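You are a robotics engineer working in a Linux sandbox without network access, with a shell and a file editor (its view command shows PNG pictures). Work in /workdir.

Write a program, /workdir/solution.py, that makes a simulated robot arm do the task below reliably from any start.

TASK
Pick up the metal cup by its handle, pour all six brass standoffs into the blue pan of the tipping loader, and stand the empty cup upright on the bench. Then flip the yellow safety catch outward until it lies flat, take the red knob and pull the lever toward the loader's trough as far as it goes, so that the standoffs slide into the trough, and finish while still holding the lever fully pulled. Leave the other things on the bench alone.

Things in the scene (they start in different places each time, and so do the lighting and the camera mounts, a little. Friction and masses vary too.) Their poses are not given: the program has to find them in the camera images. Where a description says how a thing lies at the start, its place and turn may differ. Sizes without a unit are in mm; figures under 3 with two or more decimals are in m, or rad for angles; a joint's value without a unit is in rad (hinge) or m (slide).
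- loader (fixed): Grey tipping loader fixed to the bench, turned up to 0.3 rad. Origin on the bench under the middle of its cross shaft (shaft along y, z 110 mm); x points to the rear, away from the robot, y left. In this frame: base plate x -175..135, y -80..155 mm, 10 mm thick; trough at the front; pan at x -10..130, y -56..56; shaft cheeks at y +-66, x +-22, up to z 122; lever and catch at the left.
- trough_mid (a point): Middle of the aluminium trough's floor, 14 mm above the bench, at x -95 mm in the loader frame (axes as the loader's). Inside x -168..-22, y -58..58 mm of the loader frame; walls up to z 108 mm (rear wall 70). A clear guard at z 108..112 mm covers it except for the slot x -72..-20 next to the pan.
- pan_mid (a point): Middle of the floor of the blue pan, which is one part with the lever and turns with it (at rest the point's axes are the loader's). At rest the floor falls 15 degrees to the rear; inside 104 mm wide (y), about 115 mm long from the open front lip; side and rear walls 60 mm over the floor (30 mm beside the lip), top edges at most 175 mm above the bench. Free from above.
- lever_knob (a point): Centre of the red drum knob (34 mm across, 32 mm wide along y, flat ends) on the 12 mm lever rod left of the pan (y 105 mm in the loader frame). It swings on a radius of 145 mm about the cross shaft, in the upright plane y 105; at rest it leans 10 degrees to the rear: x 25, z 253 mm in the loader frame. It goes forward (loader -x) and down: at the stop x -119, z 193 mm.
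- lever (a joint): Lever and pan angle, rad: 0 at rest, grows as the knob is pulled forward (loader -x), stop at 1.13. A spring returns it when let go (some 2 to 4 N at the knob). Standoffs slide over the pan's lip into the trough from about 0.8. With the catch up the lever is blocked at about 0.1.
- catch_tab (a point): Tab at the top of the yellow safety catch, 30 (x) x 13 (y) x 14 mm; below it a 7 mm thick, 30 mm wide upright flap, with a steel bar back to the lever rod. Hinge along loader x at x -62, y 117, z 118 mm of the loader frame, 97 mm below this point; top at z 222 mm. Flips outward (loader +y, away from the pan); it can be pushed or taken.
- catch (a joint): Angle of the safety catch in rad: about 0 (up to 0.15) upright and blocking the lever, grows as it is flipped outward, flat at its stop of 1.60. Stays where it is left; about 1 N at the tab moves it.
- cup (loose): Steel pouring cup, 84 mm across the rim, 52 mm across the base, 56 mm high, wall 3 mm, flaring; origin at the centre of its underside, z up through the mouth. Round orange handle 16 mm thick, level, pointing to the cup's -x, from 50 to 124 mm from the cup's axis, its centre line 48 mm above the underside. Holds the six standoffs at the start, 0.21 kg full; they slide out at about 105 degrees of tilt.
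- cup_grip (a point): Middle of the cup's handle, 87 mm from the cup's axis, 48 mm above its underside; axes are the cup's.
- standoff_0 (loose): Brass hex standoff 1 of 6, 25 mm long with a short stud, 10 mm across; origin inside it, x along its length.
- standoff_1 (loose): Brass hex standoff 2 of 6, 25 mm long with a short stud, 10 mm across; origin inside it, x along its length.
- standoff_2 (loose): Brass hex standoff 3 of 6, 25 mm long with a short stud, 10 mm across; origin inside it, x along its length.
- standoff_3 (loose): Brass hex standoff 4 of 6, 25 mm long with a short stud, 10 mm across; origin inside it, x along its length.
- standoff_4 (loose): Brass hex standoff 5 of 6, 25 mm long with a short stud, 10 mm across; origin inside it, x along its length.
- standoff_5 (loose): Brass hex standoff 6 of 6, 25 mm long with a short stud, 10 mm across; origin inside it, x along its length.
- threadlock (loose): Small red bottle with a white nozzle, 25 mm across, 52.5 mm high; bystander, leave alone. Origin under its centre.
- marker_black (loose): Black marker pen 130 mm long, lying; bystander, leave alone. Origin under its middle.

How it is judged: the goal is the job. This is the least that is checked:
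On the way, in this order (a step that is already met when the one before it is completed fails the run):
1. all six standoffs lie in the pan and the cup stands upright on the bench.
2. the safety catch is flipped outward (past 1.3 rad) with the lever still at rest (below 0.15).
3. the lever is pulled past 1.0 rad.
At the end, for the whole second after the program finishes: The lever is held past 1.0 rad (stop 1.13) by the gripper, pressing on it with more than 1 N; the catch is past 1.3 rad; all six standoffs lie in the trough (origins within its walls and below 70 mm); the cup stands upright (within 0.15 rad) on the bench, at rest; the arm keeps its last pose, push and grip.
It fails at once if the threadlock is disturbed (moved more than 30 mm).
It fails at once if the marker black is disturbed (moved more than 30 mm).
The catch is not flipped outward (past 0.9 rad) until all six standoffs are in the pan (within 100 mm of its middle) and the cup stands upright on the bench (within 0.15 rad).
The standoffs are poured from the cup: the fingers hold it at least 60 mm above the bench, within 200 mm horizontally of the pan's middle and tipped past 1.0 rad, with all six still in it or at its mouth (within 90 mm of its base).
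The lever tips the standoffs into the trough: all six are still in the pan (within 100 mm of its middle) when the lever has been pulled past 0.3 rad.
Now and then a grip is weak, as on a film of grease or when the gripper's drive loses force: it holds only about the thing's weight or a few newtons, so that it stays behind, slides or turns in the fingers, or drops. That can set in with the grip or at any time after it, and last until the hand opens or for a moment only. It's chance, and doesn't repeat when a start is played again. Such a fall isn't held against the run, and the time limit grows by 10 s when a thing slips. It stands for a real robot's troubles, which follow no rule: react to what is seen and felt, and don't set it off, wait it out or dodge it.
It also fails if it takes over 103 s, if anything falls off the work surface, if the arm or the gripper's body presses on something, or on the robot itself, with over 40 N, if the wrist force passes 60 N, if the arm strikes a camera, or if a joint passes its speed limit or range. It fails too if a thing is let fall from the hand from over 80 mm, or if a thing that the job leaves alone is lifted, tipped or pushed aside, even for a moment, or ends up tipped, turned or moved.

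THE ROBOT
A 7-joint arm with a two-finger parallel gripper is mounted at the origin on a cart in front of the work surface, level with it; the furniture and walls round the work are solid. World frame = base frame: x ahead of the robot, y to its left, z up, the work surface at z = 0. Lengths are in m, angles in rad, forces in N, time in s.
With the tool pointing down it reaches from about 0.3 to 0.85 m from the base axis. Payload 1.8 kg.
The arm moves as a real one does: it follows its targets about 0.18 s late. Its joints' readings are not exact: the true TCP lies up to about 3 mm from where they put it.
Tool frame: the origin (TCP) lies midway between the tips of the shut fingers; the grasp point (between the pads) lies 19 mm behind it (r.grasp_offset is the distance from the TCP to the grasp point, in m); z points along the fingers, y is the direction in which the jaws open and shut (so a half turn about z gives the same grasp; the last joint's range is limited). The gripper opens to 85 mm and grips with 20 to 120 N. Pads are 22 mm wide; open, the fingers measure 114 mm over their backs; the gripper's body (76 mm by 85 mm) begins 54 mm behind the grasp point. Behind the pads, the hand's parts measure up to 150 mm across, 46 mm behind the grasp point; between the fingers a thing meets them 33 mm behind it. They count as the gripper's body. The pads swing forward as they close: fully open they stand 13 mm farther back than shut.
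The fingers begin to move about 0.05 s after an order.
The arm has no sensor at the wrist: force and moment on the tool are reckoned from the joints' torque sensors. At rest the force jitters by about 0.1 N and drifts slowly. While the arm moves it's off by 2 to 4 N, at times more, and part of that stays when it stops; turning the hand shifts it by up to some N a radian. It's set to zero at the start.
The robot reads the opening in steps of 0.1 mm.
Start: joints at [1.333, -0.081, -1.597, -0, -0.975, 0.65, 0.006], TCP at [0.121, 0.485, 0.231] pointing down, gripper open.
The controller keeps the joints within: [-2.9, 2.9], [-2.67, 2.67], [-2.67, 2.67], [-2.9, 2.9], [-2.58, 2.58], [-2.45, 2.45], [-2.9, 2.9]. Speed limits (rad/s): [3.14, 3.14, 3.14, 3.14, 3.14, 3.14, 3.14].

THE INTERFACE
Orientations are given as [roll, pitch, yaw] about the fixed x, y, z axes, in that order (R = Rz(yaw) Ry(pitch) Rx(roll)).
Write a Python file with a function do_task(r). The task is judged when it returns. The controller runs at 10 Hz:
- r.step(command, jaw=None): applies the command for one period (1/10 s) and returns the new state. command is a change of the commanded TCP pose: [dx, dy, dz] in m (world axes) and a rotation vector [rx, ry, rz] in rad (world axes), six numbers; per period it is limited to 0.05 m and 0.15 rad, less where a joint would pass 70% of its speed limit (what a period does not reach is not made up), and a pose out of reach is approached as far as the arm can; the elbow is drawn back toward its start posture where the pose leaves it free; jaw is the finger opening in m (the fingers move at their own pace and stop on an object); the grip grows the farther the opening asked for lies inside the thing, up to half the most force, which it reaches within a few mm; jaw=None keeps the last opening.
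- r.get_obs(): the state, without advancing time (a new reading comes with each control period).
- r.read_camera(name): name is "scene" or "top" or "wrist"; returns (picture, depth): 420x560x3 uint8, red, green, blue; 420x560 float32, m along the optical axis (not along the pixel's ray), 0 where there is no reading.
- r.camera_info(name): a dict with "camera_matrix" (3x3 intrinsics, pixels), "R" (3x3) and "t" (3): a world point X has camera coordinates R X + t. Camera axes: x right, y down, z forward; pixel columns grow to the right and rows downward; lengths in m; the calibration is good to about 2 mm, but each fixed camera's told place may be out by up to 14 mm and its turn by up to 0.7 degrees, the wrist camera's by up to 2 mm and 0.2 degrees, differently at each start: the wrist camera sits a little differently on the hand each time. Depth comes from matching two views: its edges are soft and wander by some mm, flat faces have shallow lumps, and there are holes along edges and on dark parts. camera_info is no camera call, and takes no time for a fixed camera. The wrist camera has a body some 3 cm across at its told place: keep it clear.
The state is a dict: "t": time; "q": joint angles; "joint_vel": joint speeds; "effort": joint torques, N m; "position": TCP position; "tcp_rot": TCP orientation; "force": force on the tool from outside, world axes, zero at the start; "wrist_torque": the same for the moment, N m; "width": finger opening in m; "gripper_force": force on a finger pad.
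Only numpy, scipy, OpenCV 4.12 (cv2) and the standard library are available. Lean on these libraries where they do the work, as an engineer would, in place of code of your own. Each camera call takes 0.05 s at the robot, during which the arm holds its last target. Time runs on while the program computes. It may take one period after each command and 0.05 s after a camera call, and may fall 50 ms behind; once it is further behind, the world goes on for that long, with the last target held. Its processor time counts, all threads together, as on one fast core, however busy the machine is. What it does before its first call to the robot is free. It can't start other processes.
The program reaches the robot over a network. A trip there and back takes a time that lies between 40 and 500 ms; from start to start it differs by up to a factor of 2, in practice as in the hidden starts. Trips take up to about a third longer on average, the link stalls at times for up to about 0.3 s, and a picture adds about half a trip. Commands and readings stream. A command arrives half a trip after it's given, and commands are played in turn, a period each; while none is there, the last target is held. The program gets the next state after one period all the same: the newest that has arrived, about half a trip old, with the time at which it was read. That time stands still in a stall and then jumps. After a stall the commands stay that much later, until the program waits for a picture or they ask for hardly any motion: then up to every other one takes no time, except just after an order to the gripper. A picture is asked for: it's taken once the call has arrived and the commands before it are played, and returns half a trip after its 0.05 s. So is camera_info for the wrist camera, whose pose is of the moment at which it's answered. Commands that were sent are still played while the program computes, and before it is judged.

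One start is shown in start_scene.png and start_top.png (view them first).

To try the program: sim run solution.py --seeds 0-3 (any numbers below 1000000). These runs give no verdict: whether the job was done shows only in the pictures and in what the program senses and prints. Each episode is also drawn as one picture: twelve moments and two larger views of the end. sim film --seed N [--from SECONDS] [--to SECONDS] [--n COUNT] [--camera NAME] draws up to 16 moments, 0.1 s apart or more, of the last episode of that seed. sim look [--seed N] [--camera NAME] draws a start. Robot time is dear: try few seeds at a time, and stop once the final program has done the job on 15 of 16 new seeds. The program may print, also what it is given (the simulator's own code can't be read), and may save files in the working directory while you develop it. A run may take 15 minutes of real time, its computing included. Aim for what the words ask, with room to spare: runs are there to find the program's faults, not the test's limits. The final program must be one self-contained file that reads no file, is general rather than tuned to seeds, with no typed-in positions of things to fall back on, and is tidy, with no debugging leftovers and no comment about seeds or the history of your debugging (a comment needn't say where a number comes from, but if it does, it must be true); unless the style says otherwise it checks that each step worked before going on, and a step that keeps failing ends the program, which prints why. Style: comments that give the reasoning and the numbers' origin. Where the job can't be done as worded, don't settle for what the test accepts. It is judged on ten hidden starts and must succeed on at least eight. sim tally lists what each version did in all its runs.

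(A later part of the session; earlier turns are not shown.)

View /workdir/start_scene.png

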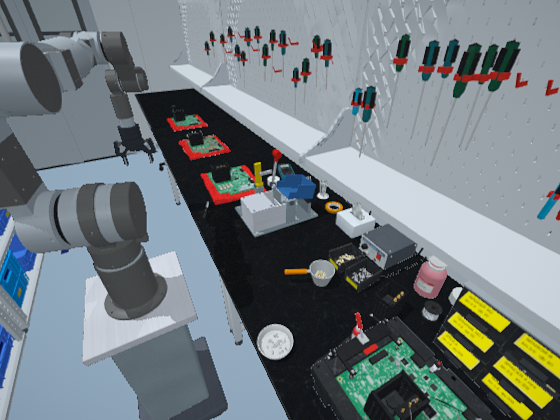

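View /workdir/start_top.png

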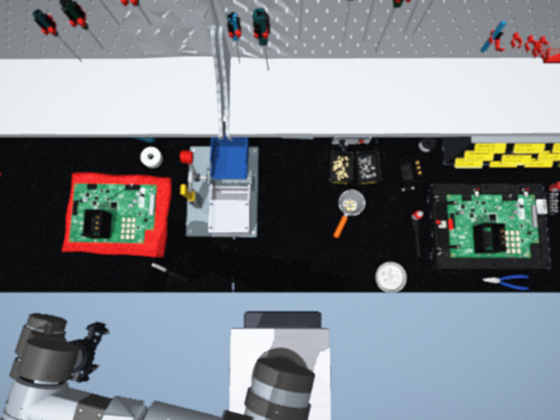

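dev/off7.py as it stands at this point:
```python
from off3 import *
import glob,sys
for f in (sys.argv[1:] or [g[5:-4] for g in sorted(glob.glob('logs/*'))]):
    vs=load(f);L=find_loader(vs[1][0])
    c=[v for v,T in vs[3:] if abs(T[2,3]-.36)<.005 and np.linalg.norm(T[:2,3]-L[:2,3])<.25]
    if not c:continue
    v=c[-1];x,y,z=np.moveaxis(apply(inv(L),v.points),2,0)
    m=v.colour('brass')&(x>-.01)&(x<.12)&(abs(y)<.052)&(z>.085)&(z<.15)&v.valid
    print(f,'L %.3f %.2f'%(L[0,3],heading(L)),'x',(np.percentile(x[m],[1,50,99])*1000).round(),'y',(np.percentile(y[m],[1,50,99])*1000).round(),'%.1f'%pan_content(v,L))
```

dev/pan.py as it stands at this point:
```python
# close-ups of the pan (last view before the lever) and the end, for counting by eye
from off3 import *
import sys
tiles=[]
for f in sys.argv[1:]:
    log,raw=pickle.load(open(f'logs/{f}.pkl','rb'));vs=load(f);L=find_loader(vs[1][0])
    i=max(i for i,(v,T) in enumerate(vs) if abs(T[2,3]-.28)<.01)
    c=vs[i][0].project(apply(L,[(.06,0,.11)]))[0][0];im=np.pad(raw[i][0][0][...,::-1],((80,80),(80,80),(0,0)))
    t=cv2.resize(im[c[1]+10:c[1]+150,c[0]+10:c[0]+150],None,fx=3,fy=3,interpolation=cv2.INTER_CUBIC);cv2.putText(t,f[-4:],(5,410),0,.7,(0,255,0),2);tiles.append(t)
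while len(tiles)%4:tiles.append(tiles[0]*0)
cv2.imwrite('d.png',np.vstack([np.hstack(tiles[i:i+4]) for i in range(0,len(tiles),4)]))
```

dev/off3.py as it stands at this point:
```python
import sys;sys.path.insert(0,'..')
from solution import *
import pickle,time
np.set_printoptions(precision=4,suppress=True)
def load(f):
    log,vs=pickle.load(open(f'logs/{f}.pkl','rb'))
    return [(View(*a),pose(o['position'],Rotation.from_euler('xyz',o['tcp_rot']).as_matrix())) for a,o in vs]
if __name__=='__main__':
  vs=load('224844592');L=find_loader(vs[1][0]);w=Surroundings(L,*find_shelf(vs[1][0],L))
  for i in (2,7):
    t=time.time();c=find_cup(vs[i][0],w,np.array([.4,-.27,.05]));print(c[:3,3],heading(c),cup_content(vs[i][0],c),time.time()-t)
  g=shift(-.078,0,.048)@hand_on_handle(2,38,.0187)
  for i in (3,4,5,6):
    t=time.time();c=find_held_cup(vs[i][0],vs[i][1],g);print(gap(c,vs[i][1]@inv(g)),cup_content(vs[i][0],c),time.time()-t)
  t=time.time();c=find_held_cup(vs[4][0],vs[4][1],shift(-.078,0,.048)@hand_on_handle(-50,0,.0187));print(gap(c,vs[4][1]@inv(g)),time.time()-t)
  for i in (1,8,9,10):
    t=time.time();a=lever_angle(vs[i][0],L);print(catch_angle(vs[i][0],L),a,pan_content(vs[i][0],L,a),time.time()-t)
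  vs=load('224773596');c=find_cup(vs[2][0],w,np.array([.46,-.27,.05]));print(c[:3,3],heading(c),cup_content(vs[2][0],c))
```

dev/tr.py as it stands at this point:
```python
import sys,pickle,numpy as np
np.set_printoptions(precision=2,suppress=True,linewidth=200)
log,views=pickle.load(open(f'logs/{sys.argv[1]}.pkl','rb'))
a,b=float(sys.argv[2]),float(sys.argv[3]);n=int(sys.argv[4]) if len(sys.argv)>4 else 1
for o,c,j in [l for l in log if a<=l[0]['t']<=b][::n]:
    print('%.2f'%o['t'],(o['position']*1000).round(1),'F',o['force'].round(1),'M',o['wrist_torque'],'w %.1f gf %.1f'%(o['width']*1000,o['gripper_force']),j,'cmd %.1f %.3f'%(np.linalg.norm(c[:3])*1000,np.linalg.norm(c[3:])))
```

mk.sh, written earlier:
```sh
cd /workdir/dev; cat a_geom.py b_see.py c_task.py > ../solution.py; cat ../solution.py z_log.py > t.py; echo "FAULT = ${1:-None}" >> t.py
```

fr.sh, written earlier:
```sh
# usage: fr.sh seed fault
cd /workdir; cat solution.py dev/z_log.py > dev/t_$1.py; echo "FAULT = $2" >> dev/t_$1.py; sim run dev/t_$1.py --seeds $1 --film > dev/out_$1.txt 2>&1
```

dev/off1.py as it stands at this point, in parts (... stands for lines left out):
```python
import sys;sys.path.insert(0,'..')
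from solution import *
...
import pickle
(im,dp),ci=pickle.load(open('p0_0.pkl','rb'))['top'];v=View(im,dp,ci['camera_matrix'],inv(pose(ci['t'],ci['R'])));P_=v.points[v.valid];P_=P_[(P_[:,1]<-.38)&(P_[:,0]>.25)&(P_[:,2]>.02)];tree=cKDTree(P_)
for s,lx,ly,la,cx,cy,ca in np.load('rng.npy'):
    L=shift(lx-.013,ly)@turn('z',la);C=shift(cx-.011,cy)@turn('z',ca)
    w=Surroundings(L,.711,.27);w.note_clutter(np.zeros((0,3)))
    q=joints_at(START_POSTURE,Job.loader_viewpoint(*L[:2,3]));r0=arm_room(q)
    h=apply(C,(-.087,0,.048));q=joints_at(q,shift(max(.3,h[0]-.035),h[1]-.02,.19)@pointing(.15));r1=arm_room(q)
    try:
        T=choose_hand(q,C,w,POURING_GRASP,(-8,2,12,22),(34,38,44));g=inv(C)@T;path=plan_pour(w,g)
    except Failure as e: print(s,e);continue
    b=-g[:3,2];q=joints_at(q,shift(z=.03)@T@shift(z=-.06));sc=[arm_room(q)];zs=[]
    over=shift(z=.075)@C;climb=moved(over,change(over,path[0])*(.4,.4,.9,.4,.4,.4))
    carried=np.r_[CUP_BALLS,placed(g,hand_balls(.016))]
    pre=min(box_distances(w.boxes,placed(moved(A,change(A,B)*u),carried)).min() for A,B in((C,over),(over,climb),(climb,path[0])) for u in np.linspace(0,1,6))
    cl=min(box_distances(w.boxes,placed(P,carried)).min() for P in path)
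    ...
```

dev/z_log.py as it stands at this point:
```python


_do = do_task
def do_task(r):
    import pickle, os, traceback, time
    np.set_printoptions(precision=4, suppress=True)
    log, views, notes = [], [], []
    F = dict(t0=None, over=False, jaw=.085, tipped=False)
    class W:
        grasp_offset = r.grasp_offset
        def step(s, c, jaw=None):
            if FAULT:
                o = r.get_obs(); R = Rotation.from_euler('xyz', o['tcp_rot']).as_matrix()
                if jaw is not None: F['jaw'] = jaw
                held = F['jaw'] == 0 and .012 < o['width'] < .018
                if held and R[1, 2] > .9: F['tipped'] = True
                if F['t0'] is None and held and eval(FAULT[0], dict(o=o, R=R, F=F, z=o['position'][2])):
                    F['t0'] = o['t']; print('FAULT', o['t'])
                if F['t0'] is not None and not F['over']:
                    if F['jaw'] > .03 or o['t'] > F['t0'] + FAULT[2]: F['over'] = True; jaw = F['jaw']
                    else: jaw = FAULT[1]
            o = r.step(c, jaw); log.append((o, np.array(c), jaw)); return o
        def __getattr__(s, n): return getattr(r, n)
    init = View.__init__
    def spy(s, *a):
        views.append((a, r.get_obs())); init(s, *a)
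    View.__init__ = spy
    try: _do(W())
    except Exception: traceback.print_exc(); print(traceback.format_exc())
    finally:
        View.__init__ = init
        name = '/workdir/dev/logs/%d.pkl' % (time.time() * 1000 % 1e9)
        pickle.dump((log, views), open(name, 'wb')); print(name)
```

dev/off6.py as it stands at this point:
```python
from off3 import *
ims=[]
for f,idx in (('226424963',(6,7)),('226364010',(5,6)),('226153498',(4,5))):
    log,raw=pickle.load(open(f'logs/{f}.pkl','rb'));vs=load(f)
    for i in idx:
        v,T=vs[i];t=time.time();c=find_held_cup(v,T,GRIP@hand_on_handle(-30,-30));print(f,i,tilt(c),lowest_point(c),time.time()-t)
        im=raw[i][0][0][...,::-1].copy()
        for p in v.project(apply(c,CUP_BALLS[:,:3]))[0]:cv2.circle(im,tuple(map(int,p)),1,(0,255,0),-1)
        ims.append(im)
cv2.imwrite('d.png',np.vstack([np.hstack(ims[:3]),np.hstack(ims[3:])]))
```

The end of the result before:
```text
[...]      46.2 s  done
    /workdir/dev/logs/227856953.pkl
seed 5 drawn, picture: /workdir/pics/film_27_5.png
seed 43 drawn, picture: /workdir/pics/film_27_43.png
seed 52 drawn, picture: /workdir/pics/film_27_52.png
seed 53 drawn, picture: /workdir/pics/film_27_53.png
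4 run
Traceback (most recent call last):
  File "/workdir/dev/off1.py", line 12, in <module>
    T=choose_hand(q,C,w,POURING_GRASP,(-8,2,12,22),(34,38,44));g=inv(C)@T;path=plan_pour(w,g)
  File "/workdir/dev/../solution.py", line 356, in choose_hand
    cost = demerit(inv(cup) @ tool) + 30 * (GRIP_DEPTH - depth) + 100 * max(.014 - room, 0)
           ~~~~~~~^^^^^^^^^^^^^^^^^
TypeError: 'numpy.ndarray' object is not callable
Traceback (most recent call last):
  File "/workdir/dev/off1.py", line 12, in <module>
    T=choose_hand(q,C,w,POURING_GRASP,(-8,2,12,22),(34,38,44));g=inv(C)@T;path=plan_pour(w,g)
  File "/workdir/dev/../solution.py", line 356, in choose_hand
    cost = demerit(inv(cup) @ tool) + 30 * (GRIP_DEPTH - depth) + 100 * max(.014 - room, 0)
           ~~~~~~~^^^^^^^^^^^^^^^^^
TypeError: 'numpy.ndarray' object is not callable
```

```bash
cd /workdir/dev; sed -i 's/w,POURING_GRASP,/w,lambda g:gap(g,POURING_GRASP)[1],/' off1.py; OMP_NUM_THREADS=1 python3 off1.py | grep -o 'cl [-0-9.]*\|fixt [-0-9.]*\|low [-0-9.]*\|wr [-0-9.]*\|pre [-0-9.]*\|no room.*' | sort | awk 's[$1]++<2'; python3 off7.py 227860006 227855322 227877949 227856953; python3 pan.py 227860006 227855322 227877949 227856953; cat ../solution.py | sed -n '/^# -* the task/,$p'
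```

View /workdir/dev/d.png

View /workdir/pics/film_27_52.png

```text
cl 0.010
cl 0.010
fixt 0.044
fixt 0.082
low 0.094
low 0.097
pre 0.016
pre 0.026
wr 0.028
wr 0.034
227860006 L 0.650 -0.05 x [ 37.  75. 107.] y [-51. -30.  -8.] 10.8
227855322 L 0.541 0.19 x [ 50.  92. 109.] y [-49. -26.   9.] 9.9
227877949 L 0.636 -0.24 x [ 54.  77. 109.] y [-49. -35.   3.] 11.0
227856953 L 0.635 0.25 x [ 58.  92. 110.] y [-47. -21.   7.] 9.3
# ------------------------------------------------------------------------------------ the task

ATTEMPTS = 4
TRAVEL_HEIGHT = .34     # of the finger tips: 7 cm over the knob and the shelf
LOOSE_GRIP = .0155      # an opening that holds the handle just enough for it to turn
MOST_BEARING = 1.9      # of the cup, beyond which the last joint's range needs a reversed hand
SOME_BRASS = 60         # mm^2, a quarter of one standoff's outline


def cup_grip_lost(state):
    """A sound grip on the handle reads about 58 N and 14 mm."""
    return state['gripper_force'] < 30 or not .011 < state['width'] < .0175


def knob_grip_lost(state):
    """A sound grip on the knob reads about 60 N and 31 mm."""
    return state['gripper_force'] < 30 or state['width'] < .028


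class Job:
    def __init__(self, r):
        self.arm = Arm(r)
        self.world = None
        self.handle = None      # where the cup's handle was last seen
        self.home = None        # where the cup stood at first
        self.grasp = None       # the tool's pose in the cup's frame, while the cup is held
        self.reverse = False    # whether it is held with the camera on the side away from the bowl
        self.first_views = []   # taken before anything was touched
        self.tipped = False     # whether the pouring has begun
        self.spilled = False    # whether standoffs may have fallen on the bench

    def report(self, text):
        print(f"{self.arm.state['t']:5.1f} s  {text}")

    def look_from(self, goal, jaw=None):
        """Go to a viewpoint, over the loader if it is in the way, and take a picture."""
        arm, waypoints = self.arm, [goal]
        step = change(arm.target, goal)
        if self.world and np.hypot(*step[:2]) > .1:
            ends = [moved(arm.target, step * share) for share in (0, 1)]
            sweep = np.vstack([placed(moved(arm.target, step * share), hand_balls(.085))
                               for share in np.linspace(.1, .9, 9)])
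            if box_distances(self.world.boxes, sweep).min() < .04:
                waypoints = [shift(z=max(TRAVEL_HEIGHT - T[2, 3], 0)) @ T for T in ends] + [goal]
        arm.move(*waypoints, speed=.35, jaw=jaw)
        arm.settle()
        return arm.look()

    @staticmethod
    def loader_viewpoint(x, y):
        """Before and above the loader, where the camera sees under the shelf into the pan."""
        return shift(min(.47, x - .07), y + .03, TRAVEL_HEIGHT + .02) @ pointing(.55)

    def survey(self):
        """Find the loader and the shelf, and roughly the cup."""
        for _ in range(ATTEMPTS):
            top = self.arm.look_from_top()
            pan, self.handle = rough_pan(top), rough_handle(top)
            if pan is not None and self.handle is not None:
                break
        else:
            raise Failure("the top camera does not show both the pan and the cup's handle")
        viewpoint = self.loader_viewpoint(pan[0] - .05, pan[1])
        self.arm.move(shift(.06, -.02, .11) @ self.arm.target, viewpoint, speed=.35)
        for attempt in range(ATTEMPTS):
            view = self.look_from(shift(-.02 * attempt, 0, .02 * attempt) @ viewpoint)
            loader = find_loader(view)
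            if loader is not None:
                break
        else:
            raise Failure('the wrist camera does not find the loader')
        # The shelf is out of the wrist camera's view only when it is too far behind to matter.
        shelf = find_shelf(view, loader) or find_shelf(top, loader)
        if shelf is None:
            raise Failure('the shelf behind the loader is not seen')
        self.world = Surroundings(loader, *shelf)
        self.first_views = [top, view]
        self.report(f'loader at {loader[:2, 3].round(3)}, turned {heading(loader):.2f}')

    # ---- the cup

    def bench_view(self, where, high=False):
        """A picture with the point where in its upper half, clear of the fingers."""
        x = max(where[0] - .10, .385) if high else max(where[0] - .075, .30)
        x = min(x, self.world.edge - .15)
        viewpoint = shift(x, where[1] - .02, .19) @ pointing(.15)
        beside = box_distances(self.world.boxes, placed(viewpoint, hand_balls(CUP_OPENING)))
        if high or beside.min() < .03:
            viewpoint[2, 3] = TRAVEL_HEIGHT
        return self.look_from(viewpoint, CUP_OPENING)

    def locate_cup(self, lost):
        """The cup's pose and the picture it was found in."""
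        world = self.world
        for attempt in range(ATTEMPTS):
            view = self.bench_view(self.handle + (.04, 0, 0), high=lost or attempt % 2)
            cup = find_cup(view, world, self.handle)
            if cup is not None:
                self.handle = apply(cup, (-.087, 0, HANDLE_HEIGHT))
                views = self.first_views + [view] if self.home is None else [view]
                world.note_clutter(np.vstack([find_clutter(v, cup) for v in views[-2:]]))
                if self.home is None:
                    self.home = shift(*cup[:3, 3]) @ turn('z', heading(cup))
                    world.first_pale = cKDTree(np.vstack([find_pale(v, cup) for v in views]))
                return cup, view
            if lost or attempt:     # not here: ask the top camera, with the arm out of its way
                self.arm.move(shift(z=TRAVEL_HEIGHT - self.arm.target[2, 3]) @ self.arm.target,
                              shift(.3, .35, TRAVEL_HEIGHT) @ turn('z', .6) @ pointing(0), speed=.35)
                found = rough_handle(self.arm.look_from_top())
                self.handle = self.handle if found is None else found
        raise Failure('the cup is not found')

    def take_cup(self, cup, tool, reverse=False):
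        arm, self.reverse = self.arm, reverse
        arm.move(shift(z=.03) @ tool @ shift(z=-.06), jaw=CUP_OPENING)
        arm.move(tool @ shift(z=-.03), tool, speed=.12)
        arm.settle(correct=False)
        self.grasp = inv(cup) @ tool
        arm.set_jaw(0)

    def carry(self, *cups, **speeds):
        """Take the held cup through the given poses while feeling the grip."""
        if not self.arm.move(*[cup @ self.grasp for cup in cups], until=cup_grip_lost, **speeds):
            raise Mishap('the grip went weak')

    def check_cup(self):
        """Measure how the cup sits in the fingers; returns its pose and the picture."""
        arm = self.arm
        arm.settle(correct=False)
        view = arm.look()
        cup = find_held_cup(view, arm.tool, self.grasp)
        if cup is None or cup_grip_lost(arm.state):
            raise Mishap('the cup is not firmly in the fingers')
        distance, angle = gap(cup, arm.tool @ inv(self.grasp))
        self.report(f'DBG in hand {distance:.4f} {angle:.3f}')
        self.grasp = inv(cup) @ arm.tool
        if distance > .010 or angle > .12:      # a sound grip gives by 4 mm and 0.05 rad
            raise Mishap(f'the cup turned {angle:.2f} rad in the fingers')
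        return cup, view

    def let_go(self):
        arm = self.arm
        arm.settle(correct=False)
        arm.set_jaw(CUP_OPENING)
        self.handle, self.grasp = arm.target[:3, 3] - (.02, 0, 0), None
        clear = shift(z=.03) @ arm.target @ shift(z=-.06)
        # A last joint near its end is unwound, or the next move might take the wrong way round.
        unwind = -arm.state['q'][6] / 2 * (abs(arm.state['q'][6]) > 2)
        arm.move(arm.target @ shift(z=-.04), clear, clear @ turn('z', unwind), speed=.25, spin=1.4)

    def pour_and_return(self, cup, tool):
        """Take the standing cup, empty it into the pan and stand it where it was."""
        path = plan_pour(self.world, inv(cup) @ tool)
        self.report(f'DBG grasp {(inv(cup) @ tool)[:3, 2:].T}')
        self.take_cup(cup, tool)
        # A first look just off the bench, where a poor grip can spill nothing.
        self.carry(shift(z=.02) @ cup, speed=.08)
        self.check_cup()
        over = shift(z=.075) @ cup                  # clears the bottle, 53 mm high
        climb = moved(over, change(over, path[0]) * (.4, .4, .9, .4, .4, .4))
        self.carry(over, climb, path[0], speed=.25)
        self.check_cup()
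        self.carry(*path[1:9], speed=.12, spin=.85)
        self.tipped = True
        self.carry(*path[9:], speed=.06, spin=.35)  # slowly from 88 degrees, as they slide out
        for _ in range(ATTEMPTS):
            held, view = self.check_cup()
            if cup_content(view, held) < SOME_BRASS:
                break
            self.report('standoffs still in the cup: shaking it')
            self.carry(path[-3], speed=.15)
            self.carry(shift(z=.004) @ path[-1] @ turn('z', LIP_SIDE) @ turn('y', .15)
                       @ turn('z', -LIP_SIDE), speed=.15)
        self.report('poured')
        self.carry(*path[-2::-1], speed=.15, spin=.9)
        self.carry(climb, over, shift(z=.025) @ cup, speed=.25)
        self.check_cup()
        self.carry(cup, speed=.08)
        self.let_go()

    def held_cup(self):
        """The pose of a cup that may have moved in the fingers, or None if it has left them."""
        arm = self.arm
        arm.settle(correct=False)
        view = arm.look()
        if arm.state['width'] < .008 or arm.state['gripper_force'] < 1:
            return None
        cup = None if self.reverse else find_held_cup(view, arm.tool, self.grasp)
        if cup is not None:         # otherwise it is felt but not seen: go by its last pose
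            self.grasp = inv(cup) @ arm.tool
            self.spilled |= tilt(cup) > .7
            self.report(f'DBG held tilt {tilt(cup):.2f} low {lowest_point(cup)} pads {apply(self.grasp, (0, 0, -GRIP_DEPTH))} gf {arm.state["gripper_force"]:.1f} content {cup_content(view, cup):.0f}')
        return arm.tool @ inv(self.grasp)

    def stand_cup(self):
        """Stand the cup on the bench, however it hangs, and let go; False if it has fallen."""
        arm, world = self.arm, self.world
        cup = self.held_cup()
        if cup is not None and (lowest_point(cup)[2] > .03 or tilt(cup) > 1.2):
            spot = self.home
            if self.reverse:        # the last joint allows only part of the way round
                spot = spot @ turn('z', np.copysign(.7, bearing(cup)) - bearing(spot))
            spot = free_spot(spot, world)
            # The hand is turned so as to leave the cup as upright as can be.
            tool = choose_hand(arm.state['q'], spot, world,
                               lambda grasp: tilt(grasp @ inv(self.grasp)),
                               (-20, 2, 22, 42), (-42, -21, 0, 21, 42), self.reverse)
            if tool is None:
                raise Failure('there is no room to stand the cup down')
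            # Hover with the bowl over the spot; it can hang 0.13 m below the finger tips.
            offset = (spot - tool @ inv(self.grasp))[:2, 3]
            hover = shift(*offset, .19 - tool[2, 3]) @ tool
            waypoints = [hover]
            if box_distances(world.boxes, placed(cup, CUP_BALLS)).min() < .06:
                waypoints = plan_escape(world, arm.target, cup) + [shift(z=.10) @ hover, hover]
            elif arm.target[2, 3] < .17:
                waypoints = [shift(z=.17 - arm.target[2, 3]) @ arm.target, hover]
            arm.move(*waypoints, speed=.22, spin=.8)
            cup = self.held_cup()
        if cup is None:
            self.report('the cup has left the fingers')
            self.spilled = True
            self.handle, self.grasp = arm.target[:3, 3] * (1, 1, 0) + (-.04, 0, .03), None
            back = min(world.edge - .14 - arm.target[0, 3], 0)
            rise = .12 if back else max(.15 - arm.target[2, 3], 0)
            arm.move(shift(back, 0, .02) @ arm.target, shift(back, 0, .02 + rise) @ arm.target,
                     jaw=CUP_OPENING)
            return False
        poses = plan_righting(arm.tool, cup, self.reverse)
        arm.move(poses[0], speed=.2)
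        unloaded = arm.state['force']

        def jammed(state):
            return np.linalg.norm(state['force'] - unloaded) > 10

        free = arm.move(poses[1], speed=.05, until=jammed)
        if free and tilt(cup) > .15:
            arm.wait(.3, LOOSE_GRIP)
        if not (free and arm.move(*poses[2:], speed=.05, until=jammed)):
            arm.give_way()          # it rests on the bench: let it stand or lie as it will
        self.let_go()
        return True

    def gather_strays(self, cup, where):
        """Put spilled standoffs back: into the cup, or into the pan once the pouring has begun.

        Searches the bench round the point where; False if one is left for want of room.
        """
        world, misses = self.world, 0
        while misses < ATTEMPTS:
            strays = find_strays(self.bench_view(where, high=True), world, cup)
            if not strays:
                return True
            self.report(f'spilled brass lies in {len(strays)} place(s) on the bench')
            brass = np.vstack(strays)
            world.note_clutter(apply(cup, CUP_SAMPLE[:, :3]))
            tools = [T for T in (plan_pinch(stray, brass, world) for stray in strays) if T is not None]
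            if not tools:
                world.note_clutter(brass)
                return False
            for tool in tools:
                width = self.take_stray(tool)
                if width > .004:
                    self.drop_stray(cup, width)
                else:
                    misses += 1
        raise Failure('a spilled standoff cannot be picked up')

    def take_stray(self, tool):
        """Pinch and lift; returns the opening at which the fingers stand."""
        arm = self.arm
        arm.move(shift(z=.10) @ tool, shift(z=.08) @ tool, shift(z=.015) @ tool,
                 jaw=STRAY_OPENING, speed=.3, spin=1.4)
        arm.move(tool, speed=.06)
        arm.settle(correct=False)
        arm.set_jaw(0)
        arm.move(shift(z=.10) @ tool)
        return arm.state['width']

    def drop_stray(self, cup, width):
        """Let go of the held standoff some 3 cm over the floor of the cup or the pan."""
        arm = self.arm
        if self.tipped:
            goal = self.world.loader @ shift(.045, 0, .14) @ pointing(.6)
            before = goal @ shift(z=-.12)
            route = [shift(z=.25 - arm.target[2, 3]) @ arm.target, before]
        else:
            goal = pose(apply(cup, (0, 0, .045)), arm.target[:3, :3])
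            before = shift(z=.06) @ goal
            route = [before]
        arm.move(*route, goal, speed=.25)
        arm.wait(.3)
        arm.set_jaw(width + .010)
        arm.move(before, *route[:-1])

    def pouring_hand(self, cup):
        """The tool's pose on the handle for pouring, or None if the cup does not stand fit for it."""
        if not standing(cup) or abs(bearing(cup)) > MOST_BEARING:
            return None
        return choose_hand(self.arm.state['q'], cup, self.world,
                           lambda grasp: gap(grasp, POURING_GRASP)[1], (-8, 2, 12, 22), (34, 38, 44))

    def take_awkward_cup(self, cup):
        """Lift a cup that lies, or stands unfit for pouring, from as near its open side as can be."""
        self.report('the cup lies badly: standing it afresh')
        self.spilled |= not standing(cup)
        reverse = abs(bearing(cup)) > MOST_BEARING
        square = GRIP @ hand_on_handle(12, 0) @ turn('z', np.pi * reverse)
        tool = choose_hand(self.arm.state['q'], cup, self.world, lambda grasp: gap(grasp, square)[1],
                           (-20, 2, 22, 42), range(-45, 46, 15), reverse)
        if tool is None:
            raise Failure("there is no room for the hand at the cup's handle")
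        self.take_cup(cup, tool, reverse)
        self.arm.move(shift(z=.05) @ self.arm.target, speed=.1)

    def empty_cup(self):
        """Done once the cup is seen standing empty on the bench; returns its pose."""
        for attempt in range(3 * ATTEMPTS):
            try:
                lost = self.grasp is not None and not self.stand_cup()
                cup, view = self.locate_cup(lost)
                self.report(f'DBG cup {cup[:3, 3]} yaw {heading(cup):.2f} tilt {tilt(cup):.2f} content {cup_content(view, cup):.0f}')
                empty = attempt and cup_content(view, cup) < SOME_BRASS
                if standing(cup) and empty and (self.tipped or not self.spilled):
                    self.report('the empty cup stands on the bench')
                    return cup
                tool = self.pouring_hand(cup)
                if tool is not None and self.spilled and not self.tipped:
                    self.spilled = not self.gather_strays(cup, cup[:3, 3])
                    if not self.spilled:
                        continue
                    tool = None         # the cup itself is in the way of a standoff
                if tool is None:
                    self.take_awkward_cup(cup)
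                else:
                    self.pour_and_return(cup, tool)
            except Mishap as mishap:
                self.report(str(mishap))
                if self.grasp is None:
                    self.arm.move(self.arm.target @ shift(z=-.05), jaw=CUP_OPENING)
        raise Failure('the cup could not be emptied and stood on the bench')

    def check_pan(self, cup):
        """Make sure that the standoffs are in the pan, fetching any that lie on the bench."""
        loader = self.world.loader
        viewpoint = self.loader_viewpoint(*loader[:2, 3])
        for attempt in range(2):
            if self.spilled or attempt:
                self.gather_strays(cup, (cup[:3, 3] + loader[:3, 3]) / 2 - (.03, 0, 0))
            bulk = pan_content(self.look_from(viewpoint, jaw=0), loader)
            self.report(f'the pan holds {bulk:.1f} cm^3 of brass')
            # Six show as 9 to 14 cm^3 as they lie flat or in a heap, four as 6 to 7.
            if bulk > (7 if attempt else 8.5):
                return
        raise Failure('some standoffs are not in the pan and cannot be found')

    # ---- the catch and the lever

    def knob_view(self):
        """A close picture of knob, catch and pan from before the knob."""
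        viewpoint = self.world.loader @ shift(-.06, .13, .28) @ pointing(.35)
        return self.look_from(viewpoint, KNOB_OPENING)

    def flip_catch(self):
        """Push the tab over with the shut fingers; returns the picture that shows it flat."""
        arm, loader = self.arm, self.world.loader

        def pushing(angle, standoff=0.0):
            # The tips' leading edge, 7.5 mm from their middle, rides on the tab's inner face,
            # outside the step down to the flap (radius 90 mm), where it would hook in.
            edge = apply(catch_pose(angle), (0, -.0065 - standoff, .095 + .010 * angle / CATCH_STOP))
            return loader @ shift(*(edge - (0, .0075, 0))) @ pointing(.15)

        angle = 0
        for attempt in range(ATTEMPTS):
            start = pushing(angle, .012)
            arm.move(shift(z=.28 - start[2, 3]) @ start, jaw=0)
            arm.move(start, speed=.12)
            arm.move(*[pushing(a) for a in np.linspace(angle, CATCH_STOP + .03 * attempt, 9)], speed=.08)
            arm.settle(correct=False)
            arm.move(shift(z=.06) @ arm.target)
            view = self.knob_view()
            seen = catch_angle(view, loader)
            if seen is not None and seen > CATCH_STOP - .1:
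                self.report(f'the catch lies flat ({seen:.2f} rad)')
                return view
            angle = max((seen or 0) - .15, 0)
        raise Failure('the catch does not stay flat')

    def pull_lever(self, view):
        for _ in range(ATTEMPTS):
            loader = refine_at_knob(view, self.world.loader)
            if loader is not None and self.pull_once(loader):
                return
            self.report('the knob is not held at the stop: taking it again')
            self.arm.set_jaw(KNOB_OPENING)
            self.arm.move(self.arm.target @ shift(z=-.05))
            view = self.knob_view()
        raise Failure('the lever could not be pulled and held')

    def pull_once(self, loader):
        """True if the lever ends up held at its stop with the pan empty."""
        arm = self.arm
        holding = plan_pull(arm.state['q'], self.world, loader)
        arm.move(holding(0) @ shift(z=-.045), jaw=KNOB_OPENING)
        arm.move(holding(0), speed=.1)
        arm.settle(correct=False)
        unloaded = arm.state['force']
        arm.set_jaw(0)
        self.report(f'DBG pitch {holding(0)[:3,2]} {holding(1.13)[:3,2]}')
        aim, relief = 0.0, np.zeros(3)

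        def load():
            """The force on the hand: its part against the pull, and the rest as a vector."""
            back = (loader @ knob_pose(min(aim, LEVER_STOP)))[:3, 0]
            force = arm.state['force'] - unloaded
            return force @ back, force - (force @ back) * back

        def swing(goal, rate, lost=knob_grip_lost):
            """Turn the lever at a mean rate in rad/s; False if the grip fails."""
            nonlocal aim, relief
            start, periods = aim, int(abs(goal - aim) / rate / PERIOD) + 3
            for share in (1 - np.cos(np.linspace(0, np.pi, periods + 1)[1:])) / 2:
                aim = start + share * (goal - start)
                # The arm is stiff along the rod (some 10 N/mm), so it yields to forces across
                # the knob's path, slowly enough to be stable with readings 0.7 s late.
                relief = relief + 1.2e-5 * load()[1]
                arm.step(shift(*relief) @ holding(aim))
                if lost(arm.state):
                    return False
            return True

        # Along the knob's path the arm gives about 1 mm/N, so the aim lies past the stop.
        held = swing(LEVER_STOP + .07, .33)
        for _ in range(2 * ATTEMPTS):
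            if not held:
                break
            arm.wait(.4)
            view = arm.look()
            angle = lever_angle(view, loader, LEVER_STOP)
            if knob_grip_lost(arm.state) or angle is None or aim > LEVER_STOP + .2:
                break
            self.report(f'lever at {angle:.2f} rad, pulled with {load()[0]:.0f} N DBG {load()[1]} {relief}')
            if angle < LEVER_STOP - .025 or load()[0] < 6:      # the spring alone is 2 to 4 N
                held = swing(aim + .035, .2)
            elif pan_content(view, loader, angle) > .5:
                self.report('standoffs still in the pan: jogging the lever')
                held = swing(aim - .25, .8) and swing(aim + .25, .8)
            else:
                return True
        # Ease the lever back while the fingers still have it, so that it does not slam.
        swing(0, .6, lost=lambda state: state['width'] < .028)
        return False


def do_task(r):
    job = Job(r)
    try:
        job.survey()
        job.check_pan(job.empty_cup())
        job.pull_lever(job.flip_catch())
        job.report('done')
    except Failure as failure:
        job.report(f'stopped: {failure}')
```

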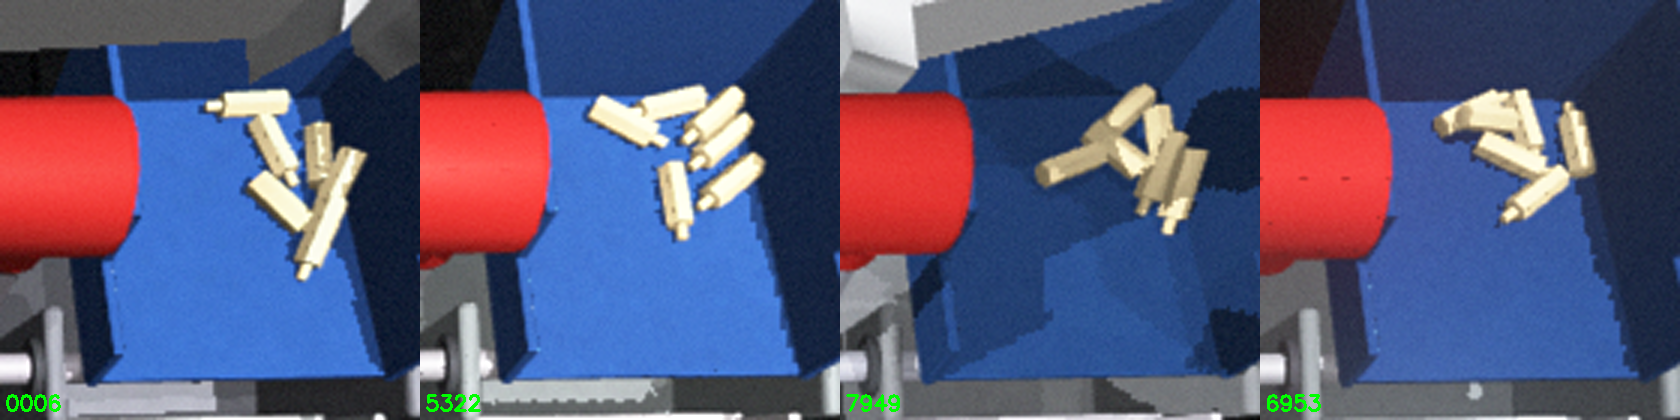

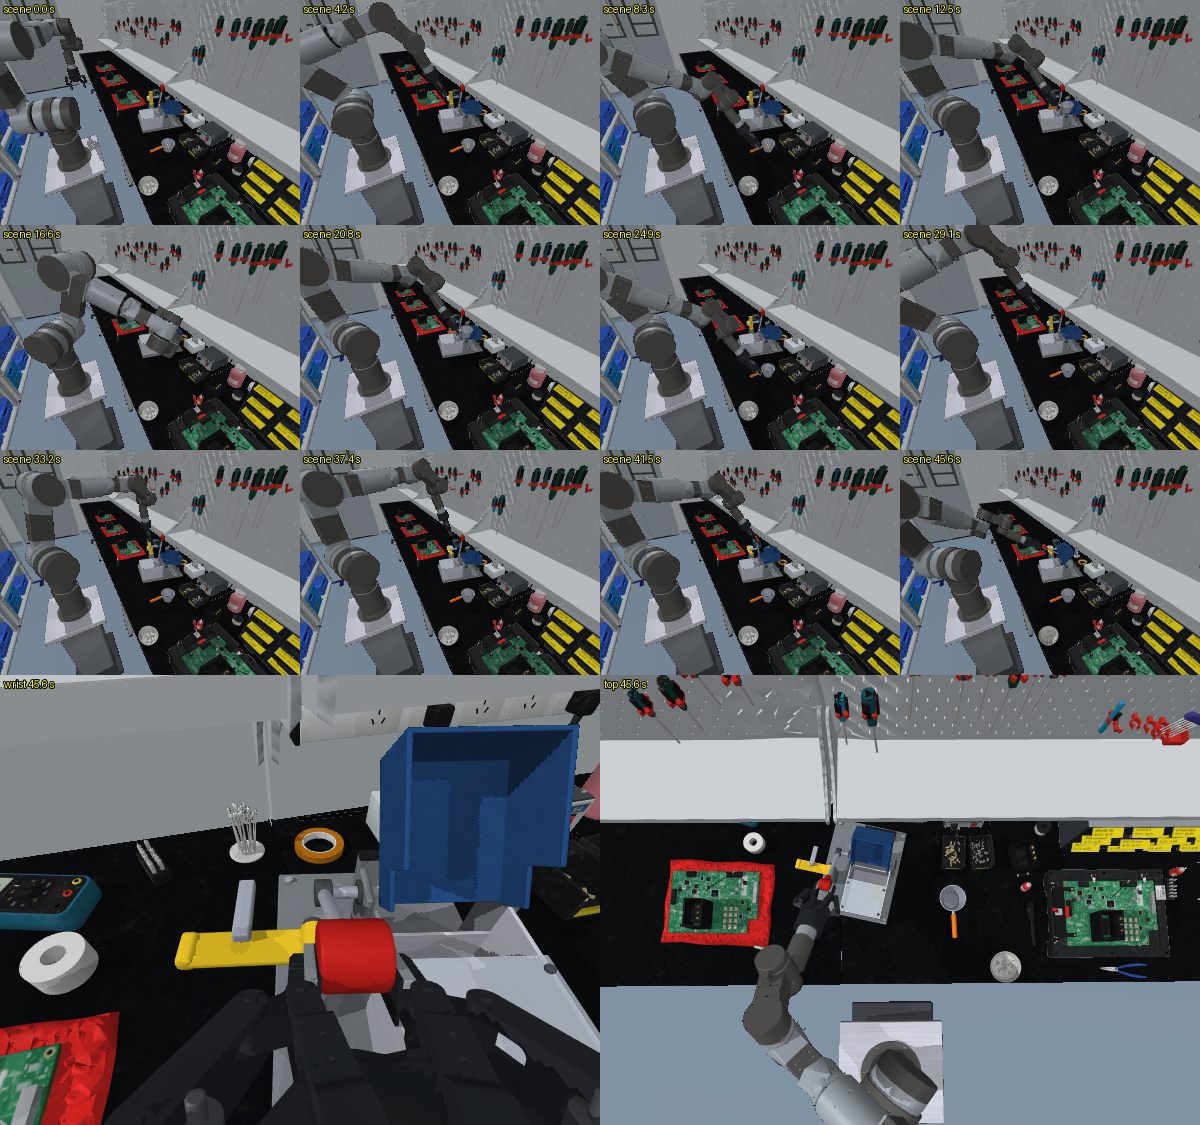

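```bash
cd /workdir/dev; python3 - <<'E'
import re
s=open('c_task.py').read()
def rep(a,b):
    global s
    assert a in s,a
    s=s.replace(a,b)
i=s.index("    def look_from(");j=s.index("    @staticmethod")
s=s[:i]+'''    def route(self, goal):
        """Waypoints to a goal: straight, or at travel height if the loader is in the way."""
        start = self.arm.target
        if self.world is None:
            return [goal]
        step, hand = change(start, goal), hand_balls(.085)
        sweep = np.array([placed(moved(start, step * share), hand)
                          for share in np.linspace(0, 1, 11)])
        room = box_distances(self.world.boxes, sweep).min((0, 2))
        if room.min() > min(.04, room[0] - .005, room[-1] - .005):
            return [goal]
        return [shift(z=max(TRAVEL_HEIGHT - T[2, 3], 0)) @ T for T in (start, goal)] + [goal]

    def look_from(self, goal, jaw=None):
        self.arm.move(*self.route(goal), speed=.35, jaw=jaw)
        self.arm.settle()
        return self.arm.look()

'''+s[j:]
rep("arm.move(shift(z=.03) @ tool @ shift(z=-.06), jaw=CUP_OPENING)","arm.move(*self.route(shift(z=.03) @ tool @ shift(z=-.06)), jaw=CUP_OPENING)")
rep('''        arm.move(shift(z=.10) @ tool, shift(z=.08) @ tool, shift(z=.015) @ tool,
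                 jaw=STRAY_OPENING, speed=.3, spin=1.4)''','''        arm.move(*self.route(shift(z=.10) @ tool), shift(z=.015) @ tool, jaw=STRAY_OPENING, spin=1.4)''')
rep('''            before = goal @ shift(z=-.12)
            route = [shift(z=.25 - arm.target[2, 3]) @ arm.target, before]
''','''            before = goal @ shift(z=-.12)
''')
rep('''            route = [before]
        arm.move(*route, goal, speed=.25)''','''        arm.move(*self.route(before), goal, speed=.25)''')
rep("        arm.move(before, *route[:-1])","        arm.move(before)")
rep('''        if not self.arm.move(*[cup @ self.grasp for cup in cups], until=cup_grip_lost, **speeds):
            raise Mishap('the grip went weak')
''','''        arm, jammed = self.arm, jam_test(self.arm.state)
        if arm.move(*[cup @ self.grasp for cup in cups], **speeds,
                    until=lambda state: cup_grip_lost(state) or jammed(state)):
            return
        if jammed(arm.state):
            arm.give_way()
            raise Mishap('the cup bumped into something')
        raise Mishap('the grip went weak')
''')
rep('''        unloaded = arm.state['force']

        def jammed(state):
            return np.linalg.norm(state['force'] - unloaded) > 10

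''','''        jammed = jam_test(arm.state)
''')
rep('''class Job:
''','''def jam_test(start):
    """A test for a force well beyond the 7 N by which the reading wanders during a move."""
    return lambda state: np.linalg.norm(state['force'] - start['force']) > 12


class Job:
    """The task's steps, and what has been learnt about the scene along the way."""

''')
rep('''        self.report('poured')
        self.carry(*path[-2::-1], speed=.15, spin=.9)
''','''        self.carry(*path[-2::-1], speed=.15, spin=.9)
        self.check_cup()                            # a cup that hangs down would hit the bench
''')
rep('''            if cup_content(view, held) < SOME_BRASS:
                break
''','''            if cup_content(view, held) < SOME_BRASS:
                self.report('the cup is emptied over the pan')
                break
''')
rep("# Six show as 9 to 14 cm^3 as they lie flat or in a heap, four as 6 to 7.","# As measured, six show as 9 cm^3 lying flat and 13 in a heap; four as under 6.")
i=s.index("        angle = 0\n        for attempt");j=s.index("    def pull_once")
s=s[:i]+'''        angle = 0
        for attempt in range(ATTEMPTS):
            start = pushing(angle, .012)
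            arc = np.linspace(angle, CATCH_STOP + .03 * attempt, 9)
            try:
                arm.move(shift(z=.28 - start[2, 3]) @ start, jaw=0)
                arm.move(start, speed=.12)
                arm.move(*map(pushing, arc), speed=.08)
                arm.settle(correct=False)
            except Mishap as mishap:
                self.report(str(mishap))
            arm.move(shift(z=.06) @ arm.target)
            view = self.knob_view()
            seen = catch_angle(view, loader)
            if seen is not None and seen > CATCH_STOP - .1:
                self.report(f'the catch lies flat ({seen:.2f} rad)')
                return view
            angle = max((seen or 0) - .15, 0)
        raise Failure('the catch does not stay flat')

    def pull_lever(self, view):
        """Pull the lever to its stop and keep hold of it, taking the knob anew if it slips."""
        for _ in range(ATTEMPTS):
            loader = refine_at_knob(view, self.world.loader)
            try:
                if loader is not None and self.pull_once(loader):
                    return
                self.report('the lever is not held at its stop: taking the knob again')
            except Mishap as mishap:
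                self.report(str(mishap))
            self.arm.set_jaw(KNOB_OPENING)
            self.arm.move(self.arm.target @ shift(z=-.05))
            view = self.knob_view()
        raise Failure('the lever could not be pulled and held')

'''+s[j:]
rep(" DBG {load()[1]} {relief}","")
s=re.sub(r".*DBG.*\n","",s)
open('c_task.py','w').write(s)
s=open('b_see.py').read()
s=re.sub(r".*DBG.*\n","",s)
open('b_see.py','w').write(s)
s=open('z_log.py').read()
s=s.replace(".012 < o['width'] < .018","(.012 < o['width'] < .018 or .03 < o['width'] < .033 and o['gripper_force'] > 40)")
s=s.replace("    try: _do(W())\n","""    jobs = []; ji = Job.__init__
    def spyj(s, r): jobs.append(s); ji(s, r)
    Job.__init__ = spyj
    try:
        _do(W())
        if INSPECT:
            a = jobs[0].arm; L = jobs[0].world.loader
            a.wait(1.0); print('end', a.state['width'], a.state['gripper_force'])
            a.set_jaw(.06); a.move(a.target @ shift(z=-.05))
            jobs[0].look_from(L @ shift(-.03, 0, .25) @ pointing(0), 0)
""").replace("_do = do_task","INSPECT = True\n_do = do_task").replace("View.__init__ = init\n","View.__init__ = init; Job.__init__ = ji\n")
open('z_log.py','w').write(s)
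E
sh mk.sh; grep -n DBG ../solution.py; cd ..; sh dev/fr.sh 17 "('o[\"width\"]>.03 and z<.232', .0325, 99)"; sh dev/fr.sh 12 "('z>.16', .019, 0.8)";  sh dev/fr.sh 18 "('R[1,2]>.6', .019, 0.8)"; cat dev/out_17.txt dev/out_12.txt dev/out_18.txt
```

```text
seed 17: ran (63.38 s, 1.04 s of it while the program computed)
  peaks (forces smoothed over 0.04 s; joint_speed as a share of its limit): {'wrist_N': 36.05, 'joint_speed': 0.42}
  printed:
      3.2 s  loader at [0.524 0.022], turned -0.27
     18.3 s  the cup is emptied over the pan
     30.3 s  the empty cup stands on the bench
     32.8 s  the pan holds 10.1 cm^3 of brass
     39.2 s  the catch lies flat (1.59 rad)
    FAULT 44.4333
     46.4 s  the lever is not held at its stop: taking the knob again
     57.5 s  lever at 1.14 rad, pulled with 12 N
     57.5 s  done
    end 0.030992 65.50562024116516
    /workdir/dev/logs/228145983.pkl
seed 17 drawn, picture: /workdir/pics/film_28_17.png
1 run
seed 12: ran (95.19 s, 1.99 s of it while the program computed)
  peaks (forces smoothed over 0.04 s; joint_speed as a share of its limit): {'wrist_N': 22.38, 'joint_speed': 0.44}
  printed:
      3.5 s  loader at [0.532 0.035], turned -0.02
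    FAULT 12.7917
     13.1 s  the grip went weak
     14.6 s  the cup has left the fingers
     16.9 s  the cup lies badly: standing it afresh
     35.0 s  spilled brass lies in 1 place(s) on the bench
     59.1 s  the cup is emptied over the pan
     71.8 s  the empty cup stands on the bench
     74.3 s  the pan holds 10.0 cm^3 of brass
     81.4 s  the catch lies flat (1.58 rad)
     89.0 s  lever at 1.12 rad, pulled with 6 N
     89.0 s  done
    end 0.030992 66.4352023601532
    /workdir/dev/logs/228382014.pkl
seed 12 drawn, picture: /workdir/pics/film_29_12.png
1 run
seed 18: ran (73.26 s, 2.26 s of it while the program computed)
  peaks (forces smoothed over 0.04 s; joint_speed as a share of its limit): {'wrist_N': 20.48, 'joint_speed': 0.42}
  printed:
      3.3 s  loader at [0.616 0.074], turned -0.27
    FAULT 15.7583
     16.0 s  the grip went weak
     38.6 s  the cup is emptied over the pan
     49.2 s  the empty cup stands on the bench
     52.6 s  the pan holds 10.2 cm^3 of brass
     59.5 s  the catch lies flat (1.59 rad)
     66.7 s  lever at 1.13 rad, pulled with 11 N
     66.7 s  done
    end 0.030992 70.41933417320251
    /workdir/dev/logs/228551411.pkl
seed 18 drawn, picture: /workdir/pics/film_30_18.png
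1 run
```

```bash
cd /workdir/dev; cat > tro.py <<'E'
from off3 import *
import sys
tiles=[]
for f in sys.argv[1:]:
    log,raw=pickle.load(open(f'logs/{f}.pkl','rb'));vs=load(f);L=find_loader(vs[1][0])
    c=vs[-1][0].project(apply(L,[(-.09,0,.014)]))[0][0];im=np.pad(raw[-1][0][0][...,::-1],((120,120),(120,120),(0,0)))
    t=im[c[1]+20:c[1]+220,c[0]+20:c[0]+220].astype(float)
    y=cv2.GaussianBlur(t[...,2]-t[...,0],(0,0),1);g=t.mean(2);g=g-cv2.GaussianBlur(g,(0,0),6)
    t2=np.clip(np.dstack([128+4*g-6*y,128+4*g+3*y,128+4*g+6*y]),0,255)
    t=np.vstack([cv2.resize(a.astype(np.uint8),None,fx=2.4,fy=2.4,interpolation=cv2.INTER_CUBIC) for a in (t,t2)]);cv2.putText(t,f[-4:],(5,20),0,.7,(0,255,0),2);tiles.append(t)
cv2.imwrite('d.png',np.hstack(tiles))
E
python3 tro.py 228145983 228382014 228551411; python3 tr.py 228145983 44.2 47.5
```

View /workdir/dev/d.png

```text
44.23 [507.2 133.5 235.6] F [ 6.6 -2.3 -5.7] M [0.92 0.65 1.63] w 31.1 gf 60.6 None cmd 6.3 0.048
44.34 [501.1 135.  233.1] F [ 6.8 -1.7 -3.9] M [0.48 0.93 1.6 ] w 31.1 gf 60.6 None cmd 6.2 0.048
44.43 [496.1 136.2 230.7] F [ 6.5 -2.6 -3.4] M [0.34 0.87 1.49] w 31.1 gf 61.0 None cmd 6.1 0.047
44.53 [490.8 137.6 227.9] F [ 7.6 -2.8 -3.1] M [0.34 1.07 1.68] w 31.1 gf 61.1 0.0325 cmd 6.0 0.046
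44.63 [485.5 138.9 224.8] F [ 6.1 -2.4 -3.3] M [0.32 0.8  1.42] w 31.1 gf 61.2 0.0325 cmd 5.8 0.044
44.73 [481.7 139.8 223.2] F [ 4.9 -3.1  3.5] M [-0.17  0.85  0.77] w 32.5 gf 1.4 0.0325 cmd 5.6 0.043
44.83 [475.1 141.3 218.7] F [ 3.2 -2.   1.7] M [0.08 1.24 0.8 ] w 32.5 gf 0.0 0.0325 cmd 1.0 0.008
44.93 [470.7 142.6 214.8] F [ 3.3 -0.2  2.7] M [-0.31  1.31  0.48] w 32.5 gf 0.0 0.0325 cmd 3.0 0.023
45.03 [466.8 143.7 211.4] F [ 2.7 -0.5  2.7] M [-0.33  1.51  0.53] w 32.5 gf 0.0 0.0325 cmd 4.8 0.037
45.13 [467.3 144.4 211.2] F [2.7 0.1 2.1] M [-0.11  1.1   0.47] w 32.5 gf 0.0 0.0325 cmd 6.5 0.050
45.23 [468.6 144.1 210.6] F [ 2.7 -0.5  1.6] M [-0.09  1.17  0.52] w 32.5 gf 0.0 0.0325 cmd 8.0 0.061
45.33 [471.1 143.1 212.5] F [1.2 0.1 0.7] M [-0.07  0.74  0.19] w 32.5 gf 0.0 0.0325 cmd 9.2 0.071
45.42 [474.5 141.2 215.5] F [ 0.2  0.2 -0.2] M [0.03 0.44 0.06] w 32.5 gf 0.0 0.0325 cmd 10.1 0.077
45.53 [479.8 138.7 219.6] F [1.2 0.1 0.2] M [0.02 0.57 0.23] w 32.5 gf 0.0 0.0325 cmd 10.6 0.082
45.63 [486.6 136.5 223.9] F [ 0.9  0.1 -0.4] M [0.08 0.4  0.18] w 32.5 gf 0.0 0.0325 cmd 10.8 0.083
45.73 [494.4 134.6 228. ] F [ 0.3 -0.6  0. ] M [0.14 0.28 0.18] w 32.5 gf 0.0 0.0325 cmd 10.6 0.082
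45.83 [504.5 132.2 232.2] F [ 0.7 -0.2  0. ] M [0.02 0.28 0.17] w 32.5 gf 0.0 0.0325 cmd 10.1 0.077
45.93 [514.5 129.7 235.2] F [ 0.8  0.1 -0. ] M [-0.02  0.22  0.15] w 32.5 gf 0.0 0.0325 cmd 9.2 0.071
46.03 [524.7 127.2 237.3] F [ 0.3 -0.6  1.6] M [-0.18  0.14  0.06] w 32.5 gf 0.0 0.0325 cmd 8.0 0.061
46.13 [534.7 124.7 238.3] F [ 0.1 -0.   1.1] M [-0.26  0.01 -0.01] w 32.5 gf 0.0 0.0325 cmd 6.5 0.050
46.24 [543.6 122.2 238.5] F [-1.5  2.7  2.3] M [0.17 0.67 0.11] w 32.5 gf 2.5 0.0325 cmd 4.8 0.037
46.33 [543.7 122.  239.4] F [-10.1   6.6   5.8] M [1.17 2.15 0.19] w 32.5 gf 6.8 0.0325 cmd 3.0 0.023
46.43 [544.1 121.7 240.5] F [-17.8  11.1  12.7] M [1.47 3.58 0.09] w 32.5 gf 11.5 0.0325 cmd 1.0 0.008
46.52 [544.4 121.5 241.4] F [-22.8  12.6  13.6] M [2.59 4.5  0.05] w 32.5 gf 14.7 0.056 cmd 0.0 0.000
46.62 [544.6 121.3 242.1] F [-26.3  14.   15.5] M [3.02 5.24 0.03] w 32.5 gf 16.9 0.056 cmd 0.0 0.000
46.72 [542.6 116.7 241.8] F [-29.1   2.5  11.7] M [0.27 5.93 1.33] w 43.2 gf 16.2 0.056 cmd 0.0 0.000
46.83 [567.6 116.  233.8] F [12.5  0.5 -0.1] M [-0.37 -1.17 -0.09] w 55.9 gf 0.0 0.056 cmd 0.0 0.000
46.93 [570.1 115.8 236.7] F [ 1.6 -1.8 -0.6] M [ 0.3  -0.3   0.09] w 56.0 gf 0.0 None cmd 6.2 0.000
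47.03 [569.4 115.9 237.8] F [ 2.  -0.4 -0.7] M [0.02 0.09 0.36] w 56.0 gf 0.0 None cmd 12.5 0.000
47.12 [569.6 115.9 239.5] F [ 2.1 -0.5 -0.6] M [-0.05  0.2   0.44] w 56.0 gf 0.0 None cmd 12.5 0.000
47.12 [569.6 115.9 239.5] F [ 2.1 -0.5 -0.6] M [-0.05  0.2   0.44] w 56.0 gf 0.0 None cmd 12.5 0.000
47.12 [569.6 115.9 239.5] F [ 2.1 -0.5 -0.6] M [-0.05  0.2   0.44] w 56.0 gf 0.0 None cmd 6.2 0.000
47.42 [581.  113.5 264.6] F [ 1.5 -0.8  0.4] M [ 0.08 -0.05  0.24] w 56.0 gf 0.0 0.056 cmd 4.9 0.000
```

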